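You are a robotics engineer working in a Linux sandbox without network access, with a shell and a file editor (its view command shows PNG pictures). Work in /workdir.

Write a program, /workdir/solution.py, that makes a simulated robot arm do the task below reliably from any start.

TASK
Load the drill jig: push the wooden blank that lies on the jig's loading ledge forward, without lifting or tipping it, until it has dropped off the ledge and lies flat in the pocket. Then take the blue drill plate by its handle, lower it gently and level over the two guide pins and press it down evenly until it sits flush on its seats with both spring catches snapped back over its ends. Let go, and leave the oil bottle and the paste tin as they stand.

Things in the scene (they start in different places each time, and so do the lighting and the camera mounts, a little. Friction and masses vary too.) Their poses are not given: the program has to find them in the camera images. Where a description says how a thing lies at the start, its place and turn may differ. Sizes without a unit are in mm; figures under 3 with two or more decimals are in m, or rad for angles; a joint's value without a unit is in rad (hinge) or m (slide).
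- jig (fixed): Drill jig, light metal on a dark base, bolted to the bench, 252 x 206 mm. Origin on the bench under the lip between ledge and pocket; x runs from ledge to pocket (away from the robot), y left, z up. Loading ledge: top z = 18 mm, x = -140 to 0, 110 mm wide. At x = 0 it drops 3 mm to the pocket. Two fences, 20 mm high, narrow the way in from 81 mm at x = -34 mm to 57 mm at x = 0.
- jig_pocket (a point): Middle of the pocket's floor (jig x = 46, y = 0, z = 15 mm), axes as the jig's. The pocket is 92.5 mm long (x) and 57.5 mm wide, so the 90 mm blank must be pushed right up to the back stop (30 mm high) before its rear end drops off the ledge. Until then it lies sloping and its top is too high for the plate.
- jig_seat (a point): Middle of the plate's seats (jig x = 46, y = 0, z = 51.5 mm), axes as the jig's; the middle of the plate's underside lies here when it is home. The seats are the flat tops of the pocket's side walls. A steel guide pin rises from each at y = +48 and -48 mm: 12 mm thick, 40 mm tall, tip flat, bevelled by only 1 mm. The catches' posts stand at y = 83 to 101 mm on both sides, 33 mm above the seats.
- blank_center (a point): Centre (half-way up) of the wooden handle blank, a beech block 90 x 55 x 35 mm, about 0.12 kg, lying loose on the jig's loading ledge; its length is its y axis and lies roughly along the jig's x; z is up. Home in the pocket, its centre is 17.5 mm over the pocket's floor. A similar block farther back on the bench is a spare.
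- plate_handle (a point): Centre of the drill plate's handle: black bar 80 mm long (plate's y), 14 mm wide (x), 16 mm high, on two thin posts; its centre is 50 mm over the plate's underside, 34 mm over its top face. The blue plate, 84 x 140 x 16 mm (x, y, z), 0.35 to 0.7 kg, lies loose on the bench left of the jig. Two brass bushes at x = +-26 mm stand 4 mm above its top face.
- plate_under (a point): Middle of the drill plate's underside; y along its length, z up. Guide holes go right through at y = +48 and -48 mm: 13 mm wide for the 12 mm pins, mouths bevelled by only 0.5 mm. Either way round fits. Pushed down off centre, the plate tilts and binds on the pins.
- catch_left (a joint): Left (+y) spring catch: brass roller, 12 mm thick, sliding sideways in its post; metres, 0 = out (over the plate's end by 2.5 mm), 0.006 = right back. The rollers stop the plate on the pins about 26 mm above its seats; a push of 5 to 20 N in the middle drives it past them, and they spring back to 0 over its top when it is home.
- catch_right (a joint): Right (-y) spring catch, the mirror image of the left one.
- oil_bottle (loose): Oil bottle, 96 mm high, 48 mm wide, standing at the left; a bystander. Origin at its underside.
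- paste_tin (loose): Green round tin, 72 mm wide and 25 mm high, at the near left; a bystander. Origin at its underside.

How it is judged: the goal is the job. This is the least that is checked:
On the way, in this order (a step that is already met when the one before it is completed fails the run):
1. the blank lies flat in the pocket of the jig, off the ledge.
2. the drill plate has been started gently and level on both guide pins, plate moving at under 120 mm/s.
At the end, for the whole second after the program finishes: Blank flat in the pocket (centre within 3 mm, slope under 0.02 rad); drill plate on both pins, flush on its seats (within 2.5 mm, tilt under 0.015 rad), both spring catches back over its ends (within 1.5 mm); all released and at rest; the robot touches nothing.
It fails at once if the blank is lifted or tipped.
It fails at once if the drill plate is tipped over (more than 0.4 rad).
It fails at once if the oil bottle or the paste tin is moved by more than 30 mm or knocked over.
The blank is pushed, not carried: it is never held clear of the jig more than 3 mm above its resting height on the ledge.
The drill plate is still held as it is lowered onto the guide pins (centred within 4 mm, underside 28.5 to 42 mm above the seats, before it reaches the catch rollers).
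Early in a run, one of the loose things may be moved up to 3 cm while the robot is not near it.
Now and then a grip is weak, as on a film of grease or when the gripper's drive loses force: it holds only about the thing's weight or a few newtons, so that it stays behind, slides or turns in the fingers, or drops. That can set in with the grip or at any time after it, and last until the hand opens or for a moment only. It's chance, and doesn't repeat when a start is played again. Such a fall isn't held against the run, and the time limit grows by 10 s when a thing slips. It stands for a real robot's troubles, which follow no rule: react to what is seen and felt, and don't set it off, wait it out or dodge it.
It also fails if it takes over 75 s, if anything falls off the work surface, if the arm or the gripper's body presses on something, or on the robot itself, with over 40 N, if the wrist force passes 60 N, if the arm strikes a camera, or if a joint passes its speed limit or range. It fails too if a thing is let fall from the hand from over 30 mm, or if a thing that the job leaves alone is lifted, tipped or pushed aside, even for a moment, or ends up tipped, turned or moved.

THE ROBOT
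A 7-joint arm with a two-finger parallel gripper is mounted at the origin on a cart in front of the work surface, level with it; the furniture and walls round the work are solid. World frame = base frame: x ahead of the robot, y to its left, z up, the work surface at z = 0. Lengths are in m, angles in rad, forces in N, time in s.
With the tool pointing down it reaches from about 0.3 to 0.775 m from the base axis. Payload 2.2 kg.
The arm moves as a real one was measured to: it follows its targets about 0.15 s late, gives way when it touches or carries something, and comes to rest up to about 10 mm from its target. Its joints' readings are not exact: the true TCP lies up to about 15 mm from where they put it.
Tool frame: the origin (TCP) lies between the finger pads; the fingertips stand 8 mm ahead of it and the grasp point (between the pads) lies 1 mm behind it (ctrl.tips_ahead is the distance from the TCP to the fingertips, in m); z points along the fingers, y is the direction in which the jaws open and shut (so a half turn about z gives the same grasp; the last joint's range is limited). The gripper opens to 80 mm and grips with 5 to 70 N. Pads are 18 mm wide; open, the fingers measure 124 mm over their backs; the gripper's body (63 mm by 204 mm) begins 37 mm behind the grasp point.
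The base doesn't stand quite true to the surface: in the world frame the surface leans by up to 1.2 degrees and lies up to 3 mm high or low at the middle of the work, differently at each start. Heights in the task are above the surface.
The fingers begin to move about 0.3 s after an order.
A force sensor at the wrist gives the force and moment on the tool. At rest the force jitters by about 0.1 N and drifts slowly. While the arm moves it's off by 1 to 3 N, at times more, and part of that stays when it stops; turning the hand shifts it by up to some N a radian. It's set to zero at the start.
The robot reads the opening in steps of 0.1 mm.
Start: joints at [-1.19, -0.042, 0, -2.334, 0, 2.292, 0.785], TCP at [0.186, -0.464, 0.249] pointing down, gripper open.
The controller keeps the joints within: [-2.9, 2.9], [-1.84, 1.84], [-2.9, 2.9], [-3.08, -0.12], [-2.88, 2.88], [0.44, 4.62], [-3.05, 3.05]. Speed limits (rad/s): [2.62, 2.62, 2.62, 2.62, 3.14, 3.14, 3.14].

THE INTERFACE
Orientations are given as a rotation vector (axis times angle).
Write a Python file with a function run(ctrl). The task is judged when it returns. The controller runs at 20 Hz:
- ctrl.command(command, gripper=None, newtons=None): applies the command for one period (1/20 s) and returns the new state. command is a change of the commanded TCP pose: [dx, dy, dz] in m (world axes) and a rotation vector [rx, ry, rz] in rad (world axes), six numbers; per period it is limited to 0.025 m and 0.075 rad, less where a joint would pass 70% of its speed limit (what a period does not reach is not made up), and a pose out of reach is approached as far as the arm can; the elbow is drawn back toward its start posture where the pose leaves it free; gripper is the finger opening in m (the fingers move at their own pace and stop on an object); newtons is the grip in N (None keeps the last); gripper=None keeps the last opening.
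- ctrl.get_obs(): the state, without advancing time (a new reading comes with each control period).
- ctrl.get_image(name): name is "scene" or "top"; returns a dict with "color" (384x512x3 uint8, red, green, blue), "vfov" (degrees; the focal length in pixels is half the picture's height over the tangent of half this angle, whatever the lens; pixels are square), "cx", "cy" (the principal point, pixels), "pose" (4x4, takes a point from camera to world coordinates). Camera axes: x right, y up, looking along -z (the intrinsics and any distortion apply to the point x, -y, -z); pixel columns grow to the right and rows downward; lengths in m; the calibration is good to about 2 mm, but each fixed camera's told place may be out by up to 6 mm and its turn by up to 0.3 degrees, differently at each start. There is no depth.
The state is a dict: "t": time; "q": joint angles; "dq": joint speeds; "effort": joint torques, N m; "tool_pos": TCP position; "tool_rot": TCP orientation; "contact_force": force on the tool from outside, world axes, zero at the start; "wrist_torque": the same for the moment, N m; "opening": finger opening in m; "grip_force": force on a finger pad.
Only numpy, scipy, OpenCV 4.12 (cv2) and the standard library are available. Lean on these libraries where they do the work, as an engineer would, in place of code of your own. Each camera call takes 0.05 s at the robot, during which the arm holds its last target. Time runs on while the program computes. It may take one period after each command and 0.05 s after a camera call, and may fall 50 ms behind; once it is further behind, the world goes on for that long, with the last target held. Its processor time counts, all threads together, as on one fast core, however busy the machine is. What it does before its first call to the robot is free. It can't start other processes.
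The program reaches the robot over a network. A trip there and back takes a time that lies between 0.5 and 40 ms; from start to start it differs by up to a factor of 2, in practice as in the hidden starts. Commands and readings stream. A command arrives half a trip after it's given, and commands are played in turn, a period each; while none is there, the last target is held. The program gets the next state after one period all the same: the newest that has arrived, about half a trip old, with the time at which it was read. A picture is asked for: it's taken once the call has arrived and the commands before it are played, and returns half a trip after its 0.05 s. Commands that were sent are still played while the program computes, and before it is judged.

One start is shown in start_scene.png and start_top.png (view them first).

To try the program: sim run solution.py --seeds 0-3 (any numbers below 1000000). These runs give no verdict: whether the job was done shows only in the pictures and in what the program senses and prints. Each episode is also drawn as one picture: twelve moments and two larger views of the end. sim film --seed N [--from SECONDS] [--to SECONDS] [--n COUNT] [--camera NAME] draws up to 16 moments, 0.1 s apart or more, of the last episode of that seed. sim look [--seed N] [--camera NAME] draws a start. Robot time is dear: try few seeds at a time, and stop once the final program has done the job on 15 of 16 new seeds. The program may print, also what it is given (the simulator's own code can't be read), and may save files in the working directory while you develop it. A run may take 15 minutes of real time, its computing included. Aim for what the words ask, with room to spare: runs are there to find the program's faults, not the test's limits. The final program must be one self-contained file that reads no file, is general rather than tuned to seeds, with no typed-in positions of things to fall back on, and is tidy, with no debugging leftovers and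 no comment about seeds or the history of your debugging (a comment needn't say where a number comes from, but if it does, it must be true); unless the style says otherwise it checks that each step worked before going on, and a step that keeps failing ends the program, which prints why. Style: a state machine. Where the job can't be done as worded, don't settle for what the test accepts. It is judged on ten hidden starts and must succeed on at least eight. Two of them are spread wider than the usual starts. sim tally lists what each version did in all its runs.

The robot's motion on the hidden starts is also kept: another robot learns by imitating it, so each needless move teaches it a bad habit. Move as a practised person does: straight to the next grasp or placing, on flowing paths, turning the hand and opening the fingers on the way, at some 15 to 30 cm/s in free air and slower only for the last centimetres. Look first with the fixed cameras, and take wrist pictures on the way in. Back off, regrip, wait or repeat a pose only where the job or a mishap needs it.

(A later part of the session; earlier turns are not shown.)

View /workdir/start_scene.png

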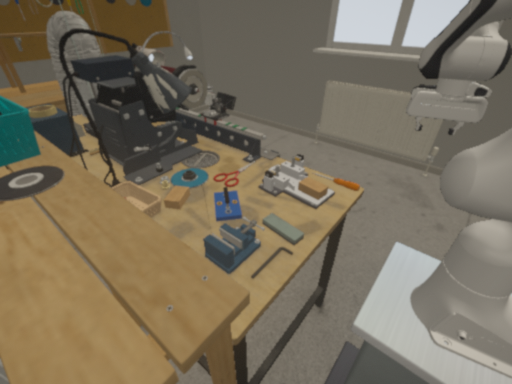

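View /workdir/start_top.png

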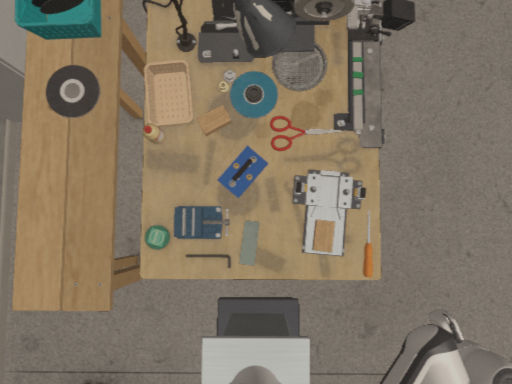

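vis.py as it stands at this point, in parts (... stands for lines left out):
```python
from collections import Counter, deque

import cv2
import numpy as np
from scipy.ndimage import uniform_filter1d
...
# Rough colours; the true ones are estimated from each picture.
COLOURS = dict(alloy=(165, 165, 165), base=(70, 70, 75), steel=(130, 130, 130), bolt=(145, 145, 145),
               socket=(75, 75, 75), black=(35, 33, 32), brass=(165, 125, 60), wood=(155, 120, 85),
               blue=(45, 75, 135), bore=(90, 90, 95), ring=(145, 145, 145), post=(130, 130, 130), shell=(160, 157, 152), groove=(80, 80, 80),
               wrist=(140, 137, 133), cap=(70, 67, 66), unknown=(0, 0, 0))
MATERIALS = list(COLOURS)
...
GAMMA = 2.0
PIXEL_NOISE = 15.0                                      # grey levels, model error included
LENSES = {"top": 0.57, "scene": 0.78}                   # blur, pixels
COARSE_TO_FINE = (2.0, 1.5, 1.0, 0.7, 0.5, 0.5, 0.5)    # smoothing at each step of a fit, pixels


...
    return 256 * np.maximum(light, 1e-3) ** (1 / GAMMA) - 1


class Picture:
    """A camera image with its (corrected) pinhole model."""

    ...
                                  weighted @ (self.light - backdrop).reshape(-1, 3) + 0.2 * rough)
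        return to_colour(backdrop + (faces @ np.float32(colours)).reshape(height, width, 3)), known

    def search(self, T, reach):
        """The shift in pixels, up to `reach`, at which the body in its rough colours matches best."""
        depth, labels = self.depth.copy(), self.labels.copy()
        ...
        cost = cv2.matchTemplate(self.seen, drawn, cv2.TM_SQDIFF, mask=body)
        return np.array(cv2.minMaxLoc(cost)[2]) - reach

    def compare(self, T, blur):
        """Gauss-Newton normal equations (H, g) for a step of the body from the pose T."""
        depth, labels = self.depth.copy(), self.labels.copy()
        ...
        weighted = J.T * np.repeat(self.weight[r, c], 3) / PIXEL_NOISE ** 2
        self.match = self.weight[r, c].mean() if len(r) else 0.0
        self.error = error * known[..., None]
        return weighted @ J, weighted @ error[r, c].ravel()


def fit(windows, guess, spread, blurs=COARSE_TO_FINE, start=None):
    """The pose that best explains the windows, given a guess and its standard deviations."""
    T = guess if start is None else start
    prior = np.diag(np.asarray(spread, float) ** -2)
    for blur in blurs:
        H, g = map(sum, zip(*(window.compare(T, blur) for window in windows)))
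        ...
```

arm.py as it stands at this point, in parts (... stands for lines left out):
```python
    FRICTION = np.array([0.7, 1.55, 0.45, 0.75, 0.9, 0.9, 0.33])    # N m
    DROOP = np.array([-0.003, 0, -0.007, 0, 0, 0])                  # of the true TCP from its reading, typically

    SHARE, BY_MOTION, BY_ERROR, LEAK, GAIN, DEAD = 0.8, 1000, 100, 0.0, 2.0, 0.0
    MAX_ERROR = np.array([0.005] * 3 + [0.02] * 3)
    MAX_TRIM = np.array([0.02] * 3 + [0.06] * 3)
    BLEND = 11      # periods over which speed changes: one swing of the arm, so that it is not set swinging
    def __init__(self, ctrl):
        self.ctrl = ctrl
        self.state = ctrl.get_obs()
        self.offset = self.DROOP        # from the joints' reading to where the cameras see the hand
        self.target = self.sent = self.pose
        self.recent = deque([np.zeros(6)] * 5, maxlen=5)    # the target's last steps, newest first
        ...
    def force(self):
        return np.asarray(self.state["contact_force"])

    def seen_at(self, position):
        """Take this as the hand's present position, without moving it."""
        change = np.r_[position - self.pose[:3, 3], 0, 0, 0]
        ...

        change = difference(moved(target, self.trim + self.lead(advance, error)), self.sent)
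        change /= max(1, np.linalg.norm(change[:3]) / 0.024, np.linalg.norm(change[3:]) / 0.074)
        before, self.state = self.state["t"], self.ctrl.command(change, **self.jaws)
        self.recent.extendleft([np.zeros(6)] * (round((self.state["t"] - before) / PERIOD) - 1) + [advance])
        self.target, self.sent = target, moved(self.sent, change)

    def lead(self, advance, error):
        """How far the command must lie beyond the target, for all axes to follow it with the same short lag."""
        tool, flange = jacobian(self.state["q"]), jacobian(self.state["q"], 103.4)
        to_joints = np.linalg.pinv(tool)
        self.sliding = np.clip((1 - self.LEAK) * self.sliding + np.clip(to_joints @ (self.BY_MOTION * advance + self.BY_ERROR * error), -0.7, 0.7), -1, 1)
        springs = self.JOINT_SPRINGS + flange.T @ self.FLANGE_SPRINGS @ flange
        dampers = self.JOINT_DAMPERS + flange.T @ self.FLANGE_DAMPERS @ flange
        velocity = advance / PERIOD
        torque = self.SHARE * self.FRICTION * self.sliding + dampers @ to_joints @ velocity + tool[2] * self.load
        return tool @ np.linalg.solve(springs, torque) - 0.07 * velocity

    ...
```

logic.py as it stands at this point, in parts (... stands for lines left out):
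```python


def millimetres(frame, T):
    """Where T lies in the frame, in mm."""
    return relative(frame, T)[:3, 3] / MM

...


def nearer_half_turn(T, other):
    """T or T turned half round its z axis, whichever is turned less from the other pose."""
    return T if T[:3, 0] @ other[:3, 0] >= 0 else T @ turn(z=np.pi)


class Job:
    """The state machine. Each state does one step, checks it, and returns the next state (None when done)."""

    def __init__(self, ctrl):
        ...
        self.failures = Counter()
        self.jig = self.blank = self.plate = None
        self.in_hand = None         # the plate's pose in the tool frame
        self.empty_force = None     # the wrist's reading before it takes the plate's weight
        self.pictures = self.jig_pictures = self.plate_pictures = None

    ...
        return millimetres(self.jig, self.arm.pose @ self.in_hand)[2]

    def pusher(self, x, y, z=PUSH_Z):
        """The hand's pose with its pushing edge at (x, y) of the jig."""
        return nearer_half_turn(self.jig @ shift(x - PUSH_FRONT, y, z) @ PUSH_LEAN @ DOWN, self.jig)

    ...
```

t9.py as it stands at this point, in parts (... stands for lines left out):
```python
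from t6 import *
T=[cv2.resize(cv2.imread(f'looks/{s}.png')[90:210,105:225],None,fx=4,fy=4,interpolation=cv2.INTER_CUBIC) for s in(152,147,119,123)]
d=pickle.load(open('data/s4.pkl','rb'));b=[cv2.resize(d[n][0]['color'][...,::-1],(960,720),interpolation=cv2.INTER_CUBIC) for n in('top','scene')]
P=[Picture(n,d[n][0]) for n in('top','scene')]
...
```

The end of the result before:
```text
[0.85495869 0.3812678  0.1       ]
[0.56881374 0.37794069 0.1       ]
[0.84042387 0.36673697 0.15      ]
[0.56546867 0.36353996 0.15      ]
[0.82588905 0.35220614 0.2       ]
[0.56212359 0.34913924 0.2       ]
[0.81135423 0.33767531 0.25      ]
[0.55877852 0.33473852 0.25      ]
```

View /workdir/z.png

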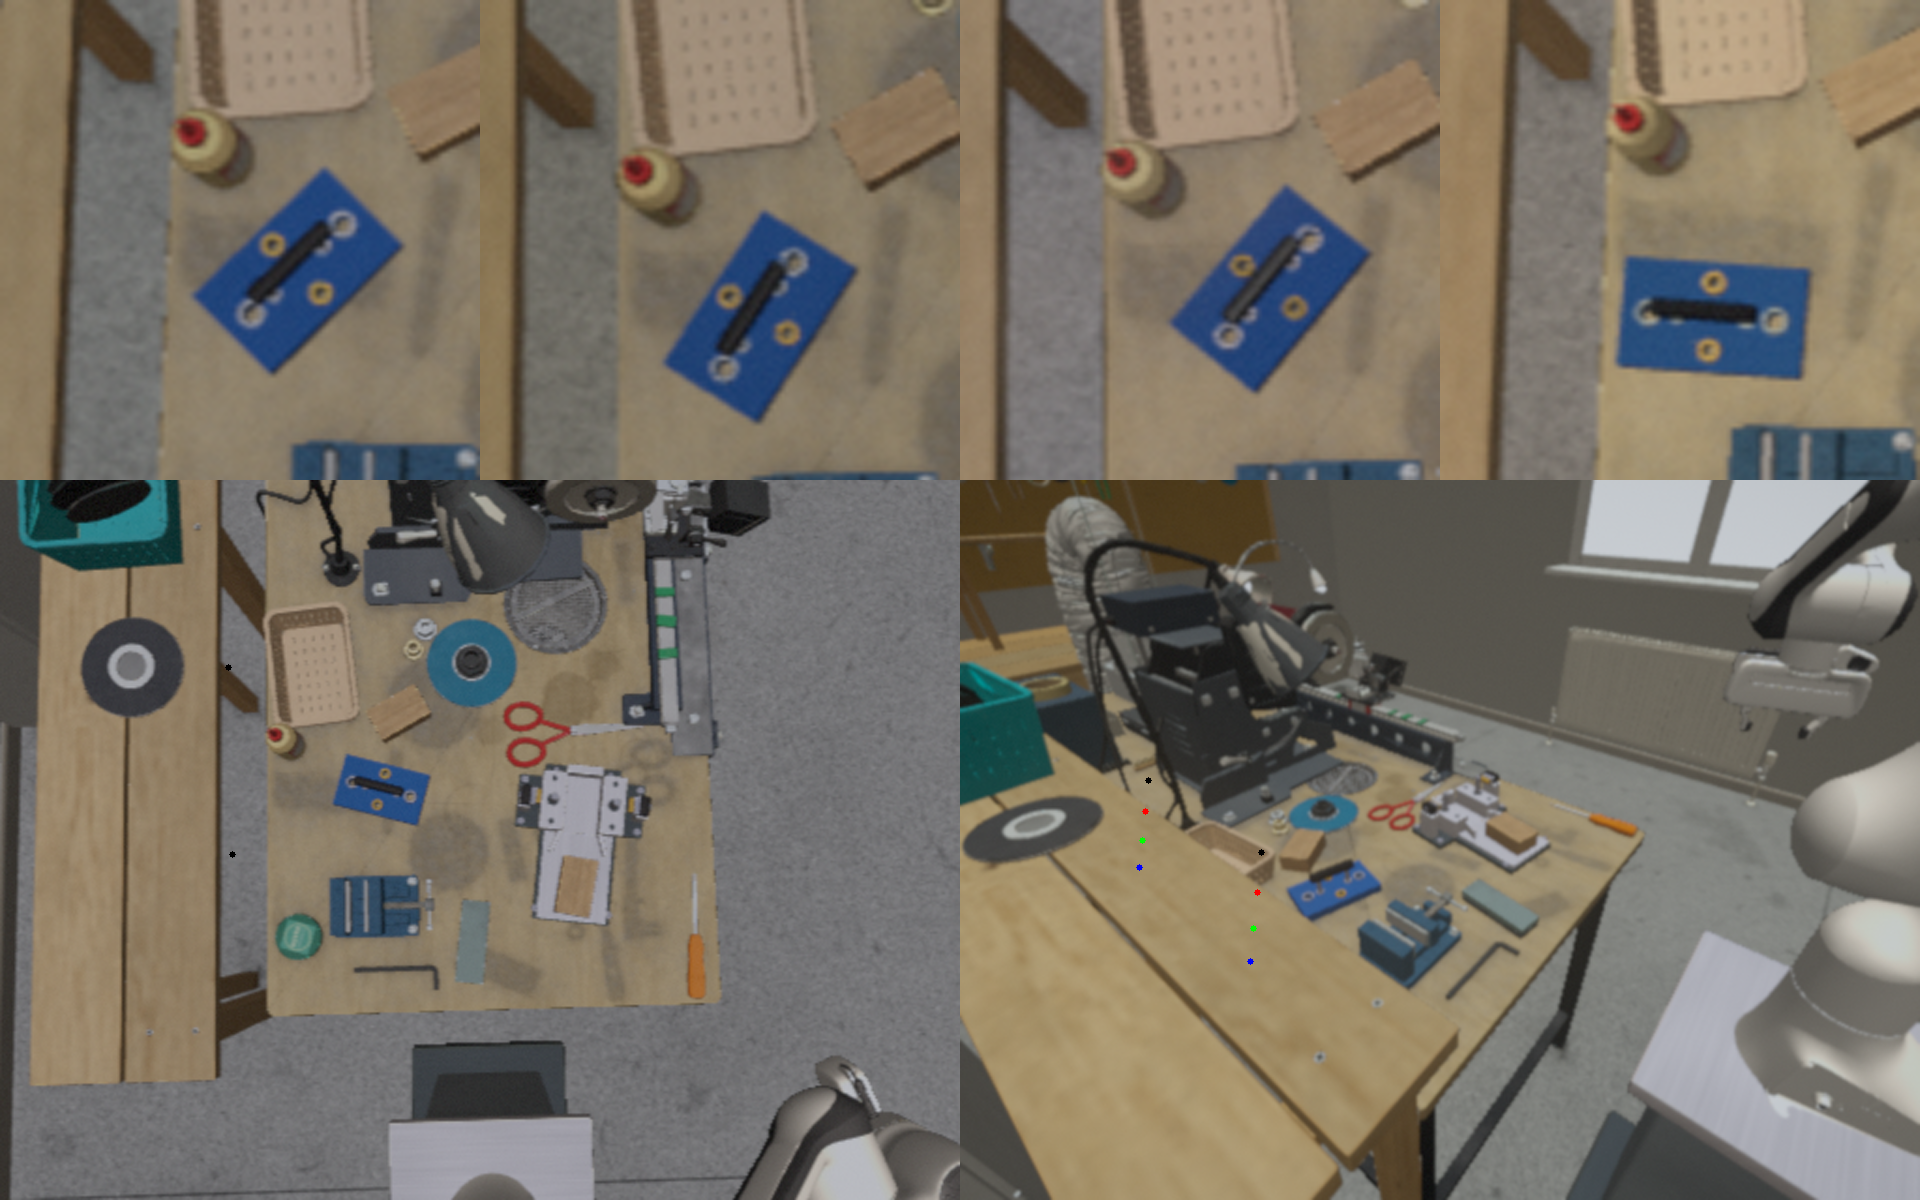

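```bash
cd /workdir; export OMP_NUM_THREADS=1 OPENBLAS_NUM_THREADS=1; python3 - <<'E'
s=open('vis.py').read()
s=s.replace("from collections import Counter, deque\n","from collections import Counter, deque\nfrom itertools import accumulate\n")
a=s.index("    def search");b=s.index("    def compare");s=s[:a]+s[b:]
s=s.replace('''        return weighted @ J, weighted @ error[r, c].ravel()
''','''        return weighted @ J, weighted @ error[r, c].ravel()

    def hue_check(self, T):
        """For each pixel that should show the body's first solid: does it have that solid's hue?"""
        depth, labels = self.depth.copy(), self.labels.copy()
        self.draw(self.solids, T, depth, labels)
        label = self.solids[0].label
        inside = cv2.erode(cv2.inRange(labels, label, label + 2), np.ones((2 * self.FINE + 1,) * 2))
        wanted = hue(PALETTE[label])
        return hue(self.seen[inside[self.CENTRES] > 0]) @ wanted > 0.5 * wanted @ wanted
''')
s=s.replace('''class Picture:''','''def hue(colour):
    return (colour + 1) / (colour + 1).sum(-1, keepdims=True) - 1 / 3


def deepest_blue(image):
    blueness = image[..., 2] - image[..., 1]
    return np.uint8(blueness > 0.6 * blueness.max())


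class Picture:''')
s=s.replace("#HAND\n",'BOTTLE = [stud("oil", 0, 0, 21, (0, 70)), stud("red", 0, 0, 10, (70, 96))]\n\n#HAND\n').replace("bore=(90, 90, 95),","bore=(90, 90, 95), oil=(150, 135, 90), red=(140, 35, 35),")
s+='''

def find(picture, solids, ground, frame, half_size, yaws, feature=np.float32):
    """Rough pose of a body that lies on `ground` near the frame, by matching its plan; and the match's score."""
    step = 3 * MM
    boxes = sorted(((transform(s.frame, CUBE), s.label) for s in solids), key=lambda box: box[0][:, 2].max())
    half = np.ceil(np.max([np.abs(corners[:, :2]) for corners, _ in boxes], (0, 1)) / step).astype(int) + 3
    plan = np.full((*(2 * half + 1), 3), ground, np.float32)
    for corners, label in boxes:
        low, high = (np.rint(edge(corners[:, :2], 0) / step + half + 0.5).astype(int) for edge in (np.min, np.max))
        plan[low[0]:high[0], low[1]:high[1]] = PALETTE[label]
    top = shift(z=boxes[0][0][:, 2].max() / MM)
    matches = []
    for angle in yaws:
        view = picture.plan_view(frame @ turn(z=angle) @ top, half_size, step)
        _, score, _, corner = cv2.minMaxLoc(cv2.matchTemplate(feature(view), feature(plan), cv2.TM_CCOEFF_NORMED))
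        matches.append((frame @ turn(z=angle) @ pose((*((corner[::-1] + half) * step - half_size), 0)), score))
    return max(matches, key=lambda match: match[1])
'''
open('vis.py','w').write(s)
s=open('arm.py').read()
s=s.replace("    SHARE, BY_MOTION, BY_ERROR, LEAK, GAIN, DEAD = 0.8, 1000, 100, 0.0, 2.0, 0.0\n","    FRICTION_SHARE = 0.65   # that is made up for; all of it would make the arm hunt\n    GAIN = 2.0              # of the integrator, 1/s\n")
s=s.replace("self.SHARE","self.FRICTION_SHARE")
s=s.replace("        self.sliding = np.clip((1 - self.LEAK) * self.sliding + np.clip(to_joints @ (self.BY_MOTION * advance + self.BY_ERROR * error), -0.7, 0.7), -1, 1)\n","        urge = np.clip(to_joints @ (1600 * advance + 100 * error), -0.7, 0.7)\n        self.sliding = np.clip(self.sliding + urge, -1, 1)\n")
s+='''
    def move(self, *legs, until=lambda: False, max_force=20):
        """Follow the legs. Stops short, returning False, on `until` or if the hand runs into something."""
        before = self.force
        for target in self.path(*legs):
            self.step(target)
            if np.linalg.norm(self.force - before) > max_force:
                self.ease_off()
                return False
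            if until():
                return False
        return True

    def wait(self, until, patience):
        for _ in range(round(patience / PERIOD)):
            self.step()
            if until():
                return True
        return False

    def settle(self, speed=0.015):
        """Let the hand catch up with its target and slow down."""
        self.step()
        self.wait(lambda: np.linalg.norm(jacobian(self.state["q"])[:3] @ self.state["dq"]) < speed, 0.6)

    def ease_off(self):
        """Stop pressing: the target becomes the place where the hand is."""
        self.target = self.pose
        self.recent.extend([np.zeros(6)] * len(self.recent))
        self.sliding = np.zeros(7)
        self.step()
'''
s=s.replace('''        before, self.state = self.state["t"], self.ctrl.command(change, **self.jaws)
        self.recent.extendleft([np.zeros(6)] * (round((self.state["t"] - before) / PERIOD) - 1) + [advance])
''','''        self.state = self.ctrl.command(change, **self.jaws)
        missed = round((self.state["t"] - self.stepped_at) / PERIOD) - 1
        self.recent.extendleft([np.zeros(6)] * missed + [advance])
        self.stepped_at = self.state["t"]
''').replace("        self.offset = self.DROOP ","        self.stepped_at = self.state[\"t\"]\n        self.offset = self.DROOP ")
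s=s.replace("    def seen_at","    def read(self):\n        self.state = self.ctrl.get_obs()\n\n    def seen_at")
open('arm.py','w').write(s)
E
cat > logic.py <<'E'


# ---------------------------------------------------------------- the job

BENCH_COLOUR = (155, 135, 105)
REACH_MIDDLE, REACH_HALF = pose((0.54, 0, 0)), 0.42     # the area searched: what the arm can reach ahead of it
DOWN = turn(x=np.pi)                                    # tool pointing down, jaws along y

# Standard deviations (x, y, z, and turns about them) of what is known before a fit.
LYING = (0.01, 0.01, 0.001, 0.002, 0.002, 0.1)
IN_POCKET = (0.02, 0.0005, 0.0002, 0.001, 0.001, 0.005)
HELD = (0.004, 0.004, 0.002, 0.008, 0.008, 0.015)
ANYHOW = (0.02, 0.02, 0.02, 0.2, 0.2, 0.2)

LEDGE_Z, SEAT_Z, PIN_TIP_Z = 18, 51.5, 91.5     # mm, in the jig's frame
BLANK_HOME = shift(47.5, 0, 15)
PINS = shift(46, 0, PIN_TIP_Z)
SEAT = shift(46, 0, SEAT_Z)

PUSH_LEAN = turn(y=-0.2)    # fingers forward, which keeps the gripper's body off the pins and posts
PUSH_Z = LEDGE_Z + 22       # of the TCP, mm
PUSH_FRONT = 10             # from the TCP to the fingertips' pushing edge, mm
CLEAR_Z = 125               # of the TCP when the empty hand passes over the jig, mm
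GRASP = shift(z=50) @ turn(z=np.pi / 2) @ DOWN      # the tool on the handle, in the plate's frame
HANDLE_WIDTH = 14 * MM
PLATE_WEIGHT = 6.0          # N, roughly


class GiveUp(Exception):
    pass


def millimetres(frame, T):
    """Where T lies in the frame, in mm."""
    return relative(frame, T)[:3, 3] / MM


def raised(T, mm):
    return shift(z=mm) @ T


def apart(A, B):
    """Horizontal distance, in mm."""
    return np.linalg.norm(A[:2, 3] - B[:2, 3]) / MM


def nearer_half_turn(T, other):
    """T or T turned half round its z axis, whichever is turned less from the other pose."""
    return T if T[:3, 0] @ other[:3, 0] >= 0 else T @ turn(z=np.pi)


class Job:
    """The state machine. Each state does one step, checks it, and returns the next state (None when done)."""

    def __init__(self, ctrl):
        self.ctrl = ctrl
        self.arm = Arm(ctrl)
        self.corrections = [np.eye(4)] * 2
        self.failures = Counter()
        self.jig = self.blank = self.plate = self.bottle = None     # poses, as last seen lying
        self.pictures = self.first_pictures = None                  # from the top and the scene camera
        self.pick_up_place = None
        self.in_hand = None         # the plate's pose in the tool frame
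        self.empty_force = None     # the wrist's reading before it takes the plate's weight
        self.started = False        # has the hand lowered the plate onto the pins?

    def retry(self, state, why, limit=3):
        self.failures[why] += 1
        if self.failures[why] > limit:
            raise GiveUp(why)
        print(f"{self.arm.state['t']:.1f} s: {why}; next: {state.__name__}")
        return state

    # ---- seeing

    def look(self):
        top = Picture("top", self.ctrl.get_image("top"), self.corrections[0])
        self.arm.read()
        self.pictures = [top, Picture("scene", self.ctrl.get_image("scene"), self.corrections[1])]

    def refine(self, solids, guess, spread, backdrops=(None, None), blurs=COARSE_TO_FINE):
        """Fit the blank or the plate in the latest pictures: its pose (None if it isn't there) and a score."""
        scenery = [(JIG, self.jig), (arm_cover(self.arm.state["q"], self.arm.state["opening"]), self.arm.pose)]
        if solids is not BLANK:
            scenery.append((BLANK, self.blank))
        windows = [Window(p, solids, guess, scenery, b) for p, b in zip(self.pictures, backdrops)]
        for used in (windows, windows[:1]):     # clutter can hide things from the scene camera
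            T = fit(used, guess, spread, blurs)
            right = np.concatenate([window.hue_check(T) for window in used])
            print('   fit', len(solids), difference(relative(self.jig, T), np.eye(4)) * 1e3, len(right), '%.2f' % (right.sum() / max(1, len(right))), [round(float(w.match), 2) for w in used]) #DBG
            if len(right) > 80 and right.mean() > 0.93:
                return T, sum(window.match for window in used)
        return None, 0.0

    def see_hand(self, backdrops):
        """Find where the hand truly is, as the cameras have it."""
        arm = self.arm
        solids = hand_solids(arm.state["q"], arm.state["opening"])
        windows = [Window(p, solids, arm.pose, [(JIG, self.jig)], b) for p, b in zip(self.pictures, backdrops)]
        seen = fit(windows, arm.pose, [0.006] * 3 + [0.001] * 3, (3, 3, 2, 2, 1.5, 1, 1))
        print('   hand', difference(seen, arm.pose) * 1e3, [round(float(w.match), 2) for w in windows]) #DBG
        if np.linalg.norm(millimetres(arm.pose, seen)) < 20 * USEHAND:
            arm.seen_at(seen[:3, 3])

    def find_blank(self):
        guess, score = find(self.pictures[0], BLANK, COLOURS["alloy"], self.jig @ shift(-30, 0, LEDGE_Z),
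                            0.15, np.arange(-0.6, 0.61, 0.1))
        print('   blank score %.2f' % score) #DBG
        if score < 0.45 or abs(millimetres(self.jig, guess)[1]) > 55:
            raise GiveUp("there is no blank on the jig")
        return guess

    def see_blank(self):
        guess = self.find_blank()
        blank, _ = self.refine(BLANK, guess, LYING)
        self.blank = guess if blank is None else blank

    def find_plate(self):
        """The plate's rough pose, were it lying on the bench."""
        bench = self.jig @ shift(*millimetres(self.jig, REACH_MIDDLE)[:2])
        return find(self.pictures[0], PLATE, BENCH_COLOUR, bench, REACH_HALF,
                    np.arange(0, np.pi, np.pi / 20), deepest_blue)[0]

    def see_held_plate(self):
        """Measure how the plate lies in the hand; False if it isn't seen there."""
        self.look()
        for spread, blurs in ((HELD, COARSE_TO_FINE), (ANYHOW, FROM_AFAR)):
            plate, _ = self.refine(PLATE, self.held_plate(), spread, self.first_pictures, blurs)
            if plate is not None:
                self.in_hand = relative(self.arm.pose, plate)
                return True
        return False

    # ---- where the hand goes, and what it feels

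    def pusher(self, x, y, z=PUSH_Z):
        """The hand's pose with its pushing edge at (x, y) of the jig."""
        return self.jig @ shift(x - PUSH_FRONT, y, z) @ PUSH_LEAN @ DOWN

    def grasp(self):
        """The hand's pose and opening for the handle; set off to one side if its end would touch the bottle."""
        aside = 0.0
        if self.bottle is not None:
            x, y, _ = millimetres(self.plate, self.bottle)
            aside = -np.sign(x) * np.clip(125 - abs(x), 0, 22) * (abs(y) < 45)
        return nearer_half_turn(self.plate @ shift(aside) @ GRASP, self.arm.pose), min(50 + 2 * abs(aside), 80) * MM

    def hand_for(self, place):
        """The hand's pose that puts the held plate at the given place."""
        return nearer_half_turn(place, self.held_plate()) @ np.linalg.inv(self.in_hand)

    def over_pins(self, z, x=0.0, y=0.0):
        return self.hand_for(self.jig @ PINS @ shift(x, y, z))

    def at_height(self, T, z):
        return raised(T, z - millimetres(self.jig, T)[2])

    def held_plate(self):
        return self.arm.pose @ self.in_hand

    def plate_height(self):
        return millimetres(self.jig, self.held_plate())[2]

    def holding(self):
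        return abs(self.arm.state["opening"] - HANDLE_WIDTH) < 3 * MM

    def gripping_firmly(self):
        return self.holding() and self.arm.state["grip_force"] > 55

    def let_go(self):
        self.arm.load = 0.0
        self.arm.set_jaws(45 * MM)
        if not self.arm.wait(lambda: self.arm.state["opening"] > 22 * MM, 2.0):
            raise GiveUp("the fingers do not open")

    # ---- states: the blank

    def survey(self):
        """Find the jig and the blank, and bring the two cameras into agreement on the jig."""
        self.look()
        self.jig, score = find(self.pictures[0], JIG, BENCH_COLOUR, REACH_MIDDLE, REACH_HALF,
                               np.arange(-0.56, 0.57, 0.08))
        if score < 0.45:
            return self.retry(self.survey, "the jig is not in sight")
        blank_on_jig = relative(self.jig, self.find_blank())
        views, certainties = [], []
        for picture, blurs in zip(self.pictures, (COARSE_TO_FINE, FROM_AFAR)):
            window = Window(picture, JIG, self.jig, [(BLANK, self.jig @ blank_on_jig)])
            views.append(fit([window], self.jig, (0.02, 0.02, 0.01, 0.01, 0.01, 0.1), blurs))
            blank = views[-1] @ blank_on_jig
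            blank = fit([Window(picture, BLANK, blank, [(JIG, views[-1])])], blank, LYING)
            window = Window(picture, JIG, views[-1], [(BLANK, blank)])
            self.jig = views[-1] = fit([window], views[-1], [0.01] * 6, FINE_ONLY)
            certainties.append(window.certainty)
            blank_on_jig = relative(self.jig, blank)
            print('   jig %.2f %.2f' % (score, window.match)) #DBG
            if window.match < 0.65:
                return self.retry(self.survey, "the jig does not look as it should")
        self.jig, self.corrections = reconcile(self.pictures, views, certainties)
        for picture, correction in zip(self.pictures, self.corrections):
            picture.pose = correction @ picture.pose
        self.first_pictures = self.pictures
        self.blank = self.jig @ blank_on_jig
        return self.reach_blank

    def reach_blank(self):
        """Bring the fingertips, a little apart, behind the blank, and look at both."""
        arm = self.arm
        x, y, _ = millimetres(self.jig, self.blank @ shift(-45))
        arm.set_jaws(20 * MM)
        if not arm.move((self.pusher(x - 32, y, PUSH_Z + 50), FAST), (self.pusher(x - 28, y, PUSH_Z + 12), 0.17)):
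            return self.retry(self.back_off_blank, "the hand met something on its way to the blank")
        arm.settle()
        self.look()
        self.see_hand(self.first_pictures)
        self.see_blank()
        return self.push_blank

    def push_blank(self):
        """Steer the blank between the fences and push until the back stop is felt."""
        arm, forward = self.arm, self.jig[:3, 0]
        x, y, _ = millimetres(self.jig, self.blank) - (45, 0, 0)
        before = arm.force
        for target in arm.path((self.pusher(x - 12, y), SLOW), (self.pusher(x + 3, y), 0.06),
                               (self.pusher(max(x + 4, -85), 0), SLOW), (self.pusher(max(x + 5, -8), 0), 0.12),
                               (self.pusher(35, 0), 0.035)):
            arm.step(target, forward)
            if (before - arm.force) @ forward > 10 or np.linalg.norm(arm.force - before) > 20:
                break
        reached = millimetres(self.jig, arm.pose)[0] + PUSH_FRONT
        print('push end', millimetres(self.jig, arm.pose), arm.force - before) #DBG
        arm.ease_off()
        if reached < -8:
            return self.retry(self.back_off_blank, "the push stopped short of the back stop")
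        self.blank = self.jig @ BLANK_HOME
        return self.locate_plate

    def back_off_blank(self):
        """Rise and draw back until the top camera sees the whole blank."""
        self.arm.move((self.at_height(self.arm.target, CLEAR_Z) if apart(self.arm.pose, self.jig) > 60
                       else self.pusher(-75, 0, PUSH_Z + 15), 0.15), (self.pusher(-160, 0, CLEAR_Z), FAST))
        self.arm.settle()
        self.look()
        self.see_blank()
        return self.reach_blank

    # ---- states: the plate

    def locate_plate(self):
        self.look()
        self.plate, _ = self.refine(PLATE, self.find_plate(), LYING)
        if self.plate is None:
            return self.retry(self.locate_plate, "the drill plate is not in sight")
        self.pick_up_place = self.plate
        bottle, score = find(self.pictures[0], BOTTLE, BENCH_COLOUR, self.plate, 0.18, [0], hue)
        print('   bottle %.2f' % score, millimetres(self.plate, bottle)) #DBG
        self.bottle = bottle if score > 0.6 else None
        return self.reach_plate

    def reach_plate(self):
        """Draw back from the blank and swing over to the handle. From there the pocket can be checked."""
        arm = self.arm
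        grasp, opening = self.grasp()
        clear, over = self.pusher(-25, 0, 85), raised(grasp, 62)
        crest = self.at_height(moved(clear, 0.2 * difference(over, clear)), CLEAR_Z)

        def open_when_clear():
            if millimetres(self.jig, arm.pose)[2] > SEAT_Z:
                arm.set_jaws(opening)

        if not arm.move((self.pusher(-20, 0, PUSH_Z + 8), 0.1), (clear, FAST), (crest, FAST), (over, FAST),
                        (raised(grasp, 32), 0.17), until=open_when_clear):
            return self.retry(self.search_plate, "the hand met something on its way to the plate")
        arm.settle()
        backdrops = self.pictures
        self.look()
        self.see_hand(backdrops)
        blank, _ = self.refine(BLANK, self.blank, IN_POCKET)
        if blank is None or millimetres(self.jig, blank @ shift(-45))[0] < 0.5:
            return self.retry(self.back_off_blank, "the blank has not dropped off the ledge")
        return self.grasp_plate

    def grasp_plate(self):
        arm = self.arm
        grasp, opening = self.grasp()
        arm.set_jaws(opening)
        heights = (60, 22) if apart(arm.pose, grasp) > 25 else (22,)
        if not arm.move(*((grasp @ shift(z=-h), FAST if h > 30 else 0.1) for h in heights), (grasp, SLOW), max_force=10):
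            return self.retry(self.search_plate, "the fingers met something beside the handle")
        arm.set_jaws(0)
        arm.settle()
        self.empty_force = arm.force
        arm.wait(self.gripping_firmly, 1.2)
        if not self.gripping_firmly():
            return self.retry(self.recover_plate, "the fingers have no firm hold of the handle")
        # The jaws square the handle and centre it between them.
        along, _, depth = millimetres(arm.pose, self.plate)
        self.in_hand = shift(along, 0, depth) @ DOWN @ turn(z=np.pi / 2)
        print('grasp', millimetres(arm.pose, self.plate), arm.force - self.empty_force) #DBG
        return self.press_home if self.started else self.carry_plate

    def carry_plate(self):
        """Lift the plate clear of the catch posts and swing it over the pins."""
        arm = self.arm
        start, over = arm.target, self.over_pins(22)
        lifted = raised(start, PIN_TIP_Z + 32 - self.plate_height())
        crest = moved(lifted, 0.7 * (1 - 210 / max(210, apart(over, lifted))) * difference(over, lifted))

        def weak_at_lift_off():
            return not self.gripping_firmly() and apart(arm.pose, start) < 25

        arm.load = PLATE_WEIGHT
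        arrived = arm.move((raised(start, 30), 0.15), (crest, FAST), (over, FAST), (self.over_pins(11), SLOW),
                           until=lambda: not self.holding() or weak_at_lift_off(), max_force=30)
        if not self.holding():
            return self.retry(self.recover_plate, "the plate slipped out of the fingers")
        if not arrived:
            return self.retry(self.set_down, "the grip is weak or the plate is caught")
        return self.start_on_pins

    def start_on_pins(self):
        """Line the holes up with the pins by sight, and lower the plate slowly onto them."""
        arm = self.arm
        arm.settle(0.008)
        if not self.see_held_plate() or tilt(self.in_hand @ DOWN) > 0.12:
            return self.retry(self.set_down, "the plate has shifted in the fingers")
        hanging = arm.force[2]
        for target in arm.path((self.over_pins(5), 0.02), (self.over_pins(-14), 0.012)):
            touching = arm.force[2] - hanging
            if touching > 5 or self.on_pins() or not self.holding():
                break
            arm.step(target, UP if touching > 1 else None)
            if abs(self.plate_height() - PIN_TIP_Z) < 1: print('      ', difference(relative(self.jig @ PINS, nearer_half_turn(self.held_plate(), self.jig)), np.eye(4)) * 1e3, '%.1f' % touching) #DBG
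        if self.holding() and not self.on_pins():
            self.feel_for_pins(hanging)
        if not self.holding():
            return self.retry(self.recover_plate, "the plate slipped out of the fingers")
        if not self.on_pins():
            arm.ease_off()
            arm.move((raised(arm.target, 12), SLOW))
            return self.retry(self.start_on_pins, "the holes missed the pins", limit=4)
        self.started = True
        return self.press_home

    def on_pins(self):
        return self.plate_height() < PIN_TIP_Z - 5

    def feel_for_pins(self, hanging):
        """Slide the plate lightly over the pins' tips in a small spiral until it sinks onto them."""
        arm = self.arm
        print('spiral', self.arm.state['t']) #DBG
        depth, angle, radius = millimetres(self.jig @ PINS, arm.target @ self.in_hand)[2], 0.0, 0.0
        while radius < 4 and self.holding() and not self.on_pins():
            depth = max(depth + 0.12 * np.clip(arm.force[2] - hanging - 3.5, -4, 4), -16)
            if self.plate_height() > PIN_TIP_Z - 2.5 or depth <= -16:
                angle += 0.45 / max(radius, 1)
                radius = 1.8 * angle / (2 * np.pi)
            arm.step(self.over_pins(depth, radius * np.cos(angle), radius * np.sin(angle)), UP)
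        print('spiral end', self.arm.state['t'], radius) #DBG

    def press_home(self):
        """Press straight down, past the catches, until the seats are felt."""
        arm, axis = self.arm, self.jig[:3, 2]
        for k in range(1, 60):
            push = (arm.force - self.empty_force) @ axis
            if push > (20 if abs(self.plate_height() - SEAT_Z) < 3 else 32):
                break
            if k == 10: print('on pins', difference(relative(self.jig @ PINS, nearer_half_turn(self.held_plate(), self.jig)), np.eye(4)) * 1e3, arm.force - self.empty_force) #DBG
            arm.step(pose(-axis * min(0.01 * k, 0.045) * PERIOD) @ arm.target, axis)
        print('press', arm.force - self.empty_force, millimetres(self.jig @ SEAT, self.held_plate())) #DBG
        arm.ease_off()
        return self.release

    def release(self):
        """Let go, lift the hand clear, and check by sight that the plate is home."""
        arm = self.arm
        self.let_go()
        arm.move((self.at_height(arm.target, PIN_TIP_Z + 70), 0.2))
        arm.settle()
        self.look()
        plate, _ = self.refine(PLATE, self.jig @ SEAT, ON_PINS)
        if plate is None or abs(millimetres(self.jig @ SEAT, plate)[2]) > 2 or tilt(relative(self.jig, plate)) > 0.03:
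            return self.retry(self.search_plate, "the plate is not flush on its seats")
        print("The jig is loaded.")
        return None

    # ---- states: after a mishap with the plate

    def set_down(self):
        """Put the plate back where it lay on the bench, to take hold of it afresh."""
        arm = self.arm
        self.plate = self.pick_up_place
        grasp = nearer_half_turn(self.plate @ GRASP, arm.pose)
        if apart(arm.pose, grasp) > 40:
            high = self.at_height(arm.target, PIN_TIP_Z + 95)
            arm.move((high, 0.15), (self.at_height(grasp, PIN_TIP_Z + 85), 0.2), until=lambda: not self.holding())
        if self.holding():
            arm.move((raised(grasp, min(25, millimetres(arm.pose, grasp)[2])), 0.15), (grasp, 0.06),
                     until=lambda: not self.holding(), max_force=15)
        return self.recover_plate

    def recover_plate(self):
        """Open the hand and see whether the plate still lies where it was taken from."""
        self.let_go()
        self.arm.settle()
        self.look()
        plate, _ = self.refine(PLATE, self.plate, LYING, blurs=FROM_AFAR)
        if plate is None:
            return self.search_plate
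        self.plate = plate
        return self.grasp_plate

    def search_plate(self):
        """Draw the hand back out of the top camera's way, and find the plate, whatever it has come to rest on."""
        arm = self.arm
        self.let_go()
        high = self.at_height(arm.target, PIN_TIP_Z + 95)
        arm.move((high, 0.2), (pose((*(high[:2, 3] * (0.4 / np.linalg.norm(high[:2, 3]) - 1)), 0)) @ high, FAST))
        arm.settle()
        self.look()
        on_bench = self.find_plate()
        sight = self.pictures[0].pose[:3, 3] - on_bench[:3, 3]
        plate, _ = max((self.refine(PLATE, pose(sight / sight[2] * z * MM) @ on_bench, ANYHOW, blurs=FROM_AFAR)
                        for z in np.linspace(0, PIN_TIP_Z, 5)), key=lambda found: found[1])
        if plate is None or tilt(plate) > 0.7:
            return self.retry(self.search_plate, "the plate is lost, or lies where it cannot be grasped", limit=1)
        self.plate = plate
        self.started &= apart(plate, self.jig @ SEAT) < 4 and millimetres(self.jig, plate)[2] < PIN_TIP_Z - 5
        return self.grasp_plate


def run(ctrl):
    cv2.setNumThreads(1)
    state = Job(ctrl).survey
    try:
        while state:
            state = state()
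    except GiveUp as reason:
        print(f"Stopped in {state.__name__}: {reason}.")
E
sed -i 's/^ANYHOW = /ON_PINS = (0.0002, 0.0002, 0.01, 0.02, 0.005, 0.003)\nANYHOW = /' logic.py
python3 - <<'E'
s=open('vis.py').read()
s=s.replace("COARSE_TO_FINE = (2.0, 1.5, 1.0, 0.7, 0.5, 0.5, 0.5)    # smoothing at each step of a fit, pixels","FINE_ONLY = (0.5, 0.5, 0.5)                             # smoothing at each step of a fit, pixels\nCOARSE_TO_FINE = (2.0, 1.5, 1.0, 0.7, *FINE_ONLY)\nFROM_AFAR = (3.0, 3.0, 3.0, 2.0, 2.0, *COARSE_TO_FINE)")
s=s.replace("        return weighted @ J, weighted @ error[r, c].ravel()","        self.certainty = weighted @ J\n        return self.certainty, weighted @ error[r, c].ravel()")
s=s.replace(", start=None):","):").replace("    T = guess if start is None else start\n","    T = guess\n")
open('vis.py','w').write(s)
E
cat > t10.py <<'E'
exec(open('vis.py').read()+open('arm.py').read()+open('logic.py').read())
import pickle
np.set_printoptions(precision=0,suppress=True,linewidth=220)
sh=pickle.load(open('data/s0.pkl','rb'))['top'][0]
for s in range(100,160):
    p=Picture('top',dict(sh,color=cv2.imread(f'looks/{s}.png')[...,::-1]))
    J,sc=find(p,JIG,BENCH_COLOUR,REACH_MIDDLE,REACH_HALF,np.arange(-.56,.57,.08));B,sb=find(p,BLANK,COLOURS['alloy'],J@shift(-30,0,18),.15,np.arange(-.6,.61,.1));b=relative(J,B)
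    w=Window(p,JIG,J,[(BLANK,B)]);J=fit([w],J,(.02,.02,.02,.005,.005,.1));B=fit([Window(p,BLANK,J@b,[(JIG,J)])],J@b,LYING)
    P,sp=find(p,PLATE,BENCH_COLOUR,REACH_MIDDLE,REACH_HALF,np.arange(0,np.pi,np.pi/20),deepest_blue);wp=Window(p,PLATE,P);P=fit([wp],P,LYING)
    O,so=find(p,BOTTLE,BENCH_COLOUR,P,.18,[0],hue)
    print(s,'%.2f %.2f %.2f %.2f %.2f'%(sc,w.match,sb,sp,wp.hue_check(P).mean()),J[:2,3]*1e3,millimetres(J,B)[:2],millimetres(J,B@shift(45))[:2],P[:2,3]*1e3,'%.2f'%so,O[:2,3]*1e3,millimetres(P,O)[:2])
E
python3 t10.py
```

```text
100 0.67 0.90 0.90 0.83 1.00 [ 601. -112.] [-84.   1.] [-39.   6.] [680. 168.] 0.33 [763. 176.] [-81. -21.]
101 0.71 0.83 0.83 0.70 1.00 [ 564. -107.] [-88.   5.] [-43.   4.] [688. 126.] 0.41 [766. 323.] [150. 150.]
102 0.64 0.84 0.86 0.76 1.00 [ 605. -240.] [-86.  -0.] [-41.   1.] [707. 136.] 0.33 [692. 167.] [-9. 33.]
103 0.71 0.85 0.88 0.73 1.00 [ 506. -162.] [-84.  -4.] [-39.  -2.] [615. 261.] 0.40 [746. 339.] [150.  24.]
104 0.64 0.85 0.86 0.85 1.00 [ 539. -145.] [-87.   5.] [-42.   4.] [678. 195.] 0.35 [775. 147.] [-102.  -36.]
105 0.67 0.85 0.83 0.84 1.00 [ 598. -111.] [-88.  -3.] [-43.  -3.] [665. 198.] 0.75 [772. 324.] [  87. -141.]
106 0.66 0.85 0.90 0.70 1.00 [ 475. -111.] [-83.  -3.] [-38.  -6.] [670. 135.] 0.37 [755. 175.] [ 90. -24.]
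107 0.69 0.86 0.81 0.74 1.00 [ 540. -196.] [-87.  -4.] [-42.   1.] [655. 126.] 0.34 [719. -40.] [-123. -129.]
108 0.61 0.87 0.83 0.74 1.00 [ 573. -228.] [-89.  -2.] [-44.   2.] [708.  60.] 0.36 [774. 140.] [75. 72.]
109 0.68 0.86 0.89 0.75 1.00 [ 511. -111.] [-86.  -3.] [-41.  -3.] [668.  90.] 0.38 [566. -47.] [-144.  -93.]
110 0.65 0.82 0.82 0.70 1.00 [ 570. -172.] [-88.   4.] [-43.   7.] [659. 141.] 0.36 [490. 157.] [-99. 138.]
111 0.68 0.87 0.89 0.78 1.00 [ 514. -163.] [-85.  -3.] [-40.   2.] [662.  70.] 0.36 [709. -52.] [-117.  -60.]
112 0.69 0.89 0.83 0.68 1.00 [ 551. -130.] [-89.   1.] [-45.  -2.] [659. 212.] 0.75 [750. 313.] [135.  18.]
113 0.73 0.86 0.83 0.81 1.00 [555. -96.] [-87.   7.] [-42.   3.] [689. 117.] 0.35 [597. -29.] [-111.  132.]
114 0.63 0.86 0.83 0.80 1.00 [ 576. -176.] [-86.   2.] [-41.   2.] [643. 142.] 0.36 [505. 151.] [135.  27.]
115 0.70 0.86 0.79 0.80 1.00 [ 524. -161.] [-90.  -3.] [-45.  -3.] [665.  70.] 0.37 [564. -82.] [-150.  105.]
116 0.67 0.87 0.84 0.81 1.00 [ 547. -127.] [-86.   1.] [-41.   2.] [648. 137.] 0.36 [712. -18.] [-126. -111.]
117 0.70 0.83 0.82 0.75 1.00 [ 552. -197.] [-86.  -1.] [-41.  -2.] [669. 178.] 0.81 [779. 311.] [ 138. -105.]
118 0.68 0.87 0.87 0.77 1.00 [599. -91.] [-86.  -5.] [-41.   0.] [665. 231.] 0.78 [765. 336.] [  15. -144.]
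119 0.68 0.86 0.89 0.69 1.00 [ 610. -101.] [-85.  -5.] [-41. -10.] [673. 253.] 0.77 [758. 354.] [132.  -3.]
120 0.66 0.86 0.82 0.84 1.00 [ 526. -140.] [-86.   2.] [-41.   1.] [672. 102.] 0.35 [776. 179.] [  -3. -129.]
121 0.71 0.86 0.85 0.77 0.99 [ 532. -110.] [-86.   3.] [-41.   3.] [649. 233.] 0.81 [762. 348.] [132.  93.]
122 0.67 0.89 0.90 0.72 1.00 [ 558. -136.] [-84.   0.] [-40.  -4.] [689. 167.] 0.34 [775. 176.] [ 72. -48.]
123 0.68 0.86 0.81 0.75 1.00 [ 505. -154.] [-89.   4.] [-44.   2.] [650. 280.] 0.80 [789. 334.] [-135.  -63.]
124 0.68 0.84 0.87 0.84 1.00 [ 560. -185.] [-85.   6.] [-40.   7.] [629.  43.] 0.35 [706. -49.] [-117.   27.]
125 0.66 0.88 0.80 0.79 1.00 [ 504. -168.] [-89.   4.] [-44.   8.] [670. 223.] 0.70 [789. 312.] [ -96. -114.]
126 0.69 0.87 0.80 0.81 1.00 [571. -97.] [-89.  -4.] [-45.   1.] [682.  88.] 0.47 [776. -95.] [-150. -141.]
127 0.64 0.88 0.79 0.80 1.00 [ 596. -194.] [-88.   1.] [-43.   5.] [699.  70.] 0.46 [ 774. -122.] [-141. -150.]
128 0.65 0.82 0.82 0.72 1.00 [ 585. -163.] [-90.   3.] [-45.   8.] [700. 102.] 0.37 [511. 160.] [-132.  147.]
129 0.68 0.87 0.89 0.78 1.00 [ 560. -101.] [-85.   4.] [-40.   3.] [638. 191.] 0.39 [493. 161.] [123.  84.]
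130 0.60 0.85 0.83 0.85 1.00 [ 604. -196.] [-85.  -0.] [-40.   0.] [688. 201.] 0.34 [515. 170.] [117. 132.]
131 0.68 0.88 0.75 0.69 1.00 [ 572. -198.] [-90.   6.] [-45.   7.] [683. 209.] 0.74 [788. 316.] [138.  60.]
132 0.72 0.86 0.89 0.80 1.00 [555. -93.] [-84.   1.] [-39.   6.] [668. 230.] 0.82 [789. 342.] [123. 111.]
133 0.66 0.86 0.80 0.78 1.00 [ 551. -177.] [-86.  -3.] [-41.   1.] [647.  68.] 0.34 [718. -31.] [ -57. -108.]
134 0.68 0.81 0.83 0.71 1.00 [ 541. -174.] [-88.   5.] [-43.   7.] [684.  89.] 0.37 [751. 141.] [81. 24.]
135 0.67 0.88 0.82 0.76 0.98 [587. -81.] [-89.  -4.] [-44.  -3.] [700. 173.] 0.39 [789. 312.] [ -69. -150.]
136 0.73 0.86 0.88 0.70 1.00 [ 573. -112.] [-85.   1.] [-40.  -2.] [678. 165.] 0.78 [784. 331.] [141. 138.]
137 0.66 0.85 0.86 0.87 1.00 [ 539. -127.] [-87.   1.] [-42.  -0.] [677.  83.] 0.37 [798. -84.] [-144.  147.]
138 0.65 0.87 0.86 0.82 1.00 [ 517. -189.] [-84.   1.] [-39.  -3.] [655. 104.] 0.34 [491. 161.] [105. 138.]
139 0.73 0.88 0.91 0.78 1.00 [520. -96.] [-83.  -5.] [-38.  -7.] [638.  65.] 0.39 [574. -35.] [-111.   42.]
140 0.65 0.86 0.88 0.76 1.00 [ 560. -151.] [-86.   1.] [-41.  -2.] [683. 126.] 0.35 [774. 177.] [99. 33.]
141 0.67 0.86 0.86 0.74 1.00 [579. -74.] [-87.   2.] [-42.  -1.] [657. 214.] 0.82 [754. 351.] [ -87. -144.]
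142 0.63 0.90 0.90 0.72 1.00 [575. -90.] [-85.   5.] [-40.   2.] [669. 229.] 0.74 [765. 352.] [123.  96.]
143 0.65 0.85 0.86 0.71 1.00 [ 579. -169.] [-85.   7.] [-40.   3.] [667. 121.] 0.35 [744. 206.] [111.  30.]
144 0.65 0.90 0.82 0.78 1.00 [ 597. -190.] [-88.  -4.] [-44.  -0.] [645. 162.] 0.34 [499. 167.] [-144.   24.]
145 0.68 0.88 0.91 0.80 1.00 [555. -95.] [-84.   3.] [-39.   6.] [696.  98.] 0.37 [608. -33.] [ 72. 141.]
146 0.67 0.84 0.90 0.75 0.99 [598. -90.] [-84.  -3.] [-39.  -1.] [683. 189.] 0.46 [759. 325.] [ -42. -150.]
147 0.66 0.84 0.91 0.70 1.00 [600. -95.] [-84.  -2.] [-39.  -0.] [651. 275.] 0.81 [751. 354.] [120. -42.]
148 0.67 0.87 0.82 0.76 1.00 [ 561. -190.] [-88.   7.] [-43.   5.] [640. 111.] 0.38 [513. 140.] [129. -18.]
149 0.69 0.85 0.83 0.69 1.00 [ 530. -107.] [-87.  -3.] [-42.   2.] [665. 134.] 0.33 [719. -34.] [-114. -135.]
150 0.68 0.86 0.88 0.83 1.00 [ 539. -121.] [-85.   3.] [-40.  -1.] [641. 217.] 0.78 [765. 323.] [ -87. -138.]
151 0.66 0.84 0.89 0.77 0.98 [ 549. -129.] [-86.   0.] [-41.   5.] [662. 127.] 0.34 [517. 149.] [-144.   24.]
152 0.62 0.86 0.82 0.76 1.00 [ 566. -190.] [-86.   5.] [-41.   4.] [686. 261.] 0.77 [779. 330.] [114. -18.]
153 0.66 0.87 0.81 0.84 1.00 [ 586. -147.] [-87.   6.] [-42.   8.] [665. 111.] 0.35 [723. -23.] [-126.   72.]
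154 0.62 0.83 0.88 0.76 1.00 [ 579. -221.] [-83.  -4.] [-39.  -0.] [661. 149.] 0.37 [765. 160.] [102. -24.]
155 0.69 0.84 0.85 0.83 1.00 [ 567. -111.] [-89.   4.] [-44.   8.] [665. 123.] 0.35 [740. 213.] [102. -57.]
156 0.72 0.87 0.84 0.78 1.00 [ 484. -157.] [-88.   3.] [-43.   5.] [646.  82.] 0.36 [717. 197.] [114. -72.]
157 0.67 0.86 0.85 0.80 1.00 [ 576. -120.] [-88.   6.] [-43.   9.] [652. 246.] 0.82 [769. 345.] [ -72. -135.]
158 0.75 0.87 0.89 0.76 1.00 [ 494. -120.] [-85.   6.] [-40.  12.] [685. 221.] 0.79 [767. 341.] [  60. -132.]
159 0.67 0.85 0.89 0.75 1.00 [ 584. -203.] [-83.  -1.] [-38.   4.] [672. 151.] 0.54 [749. 313.] [ 99. 150.]
```

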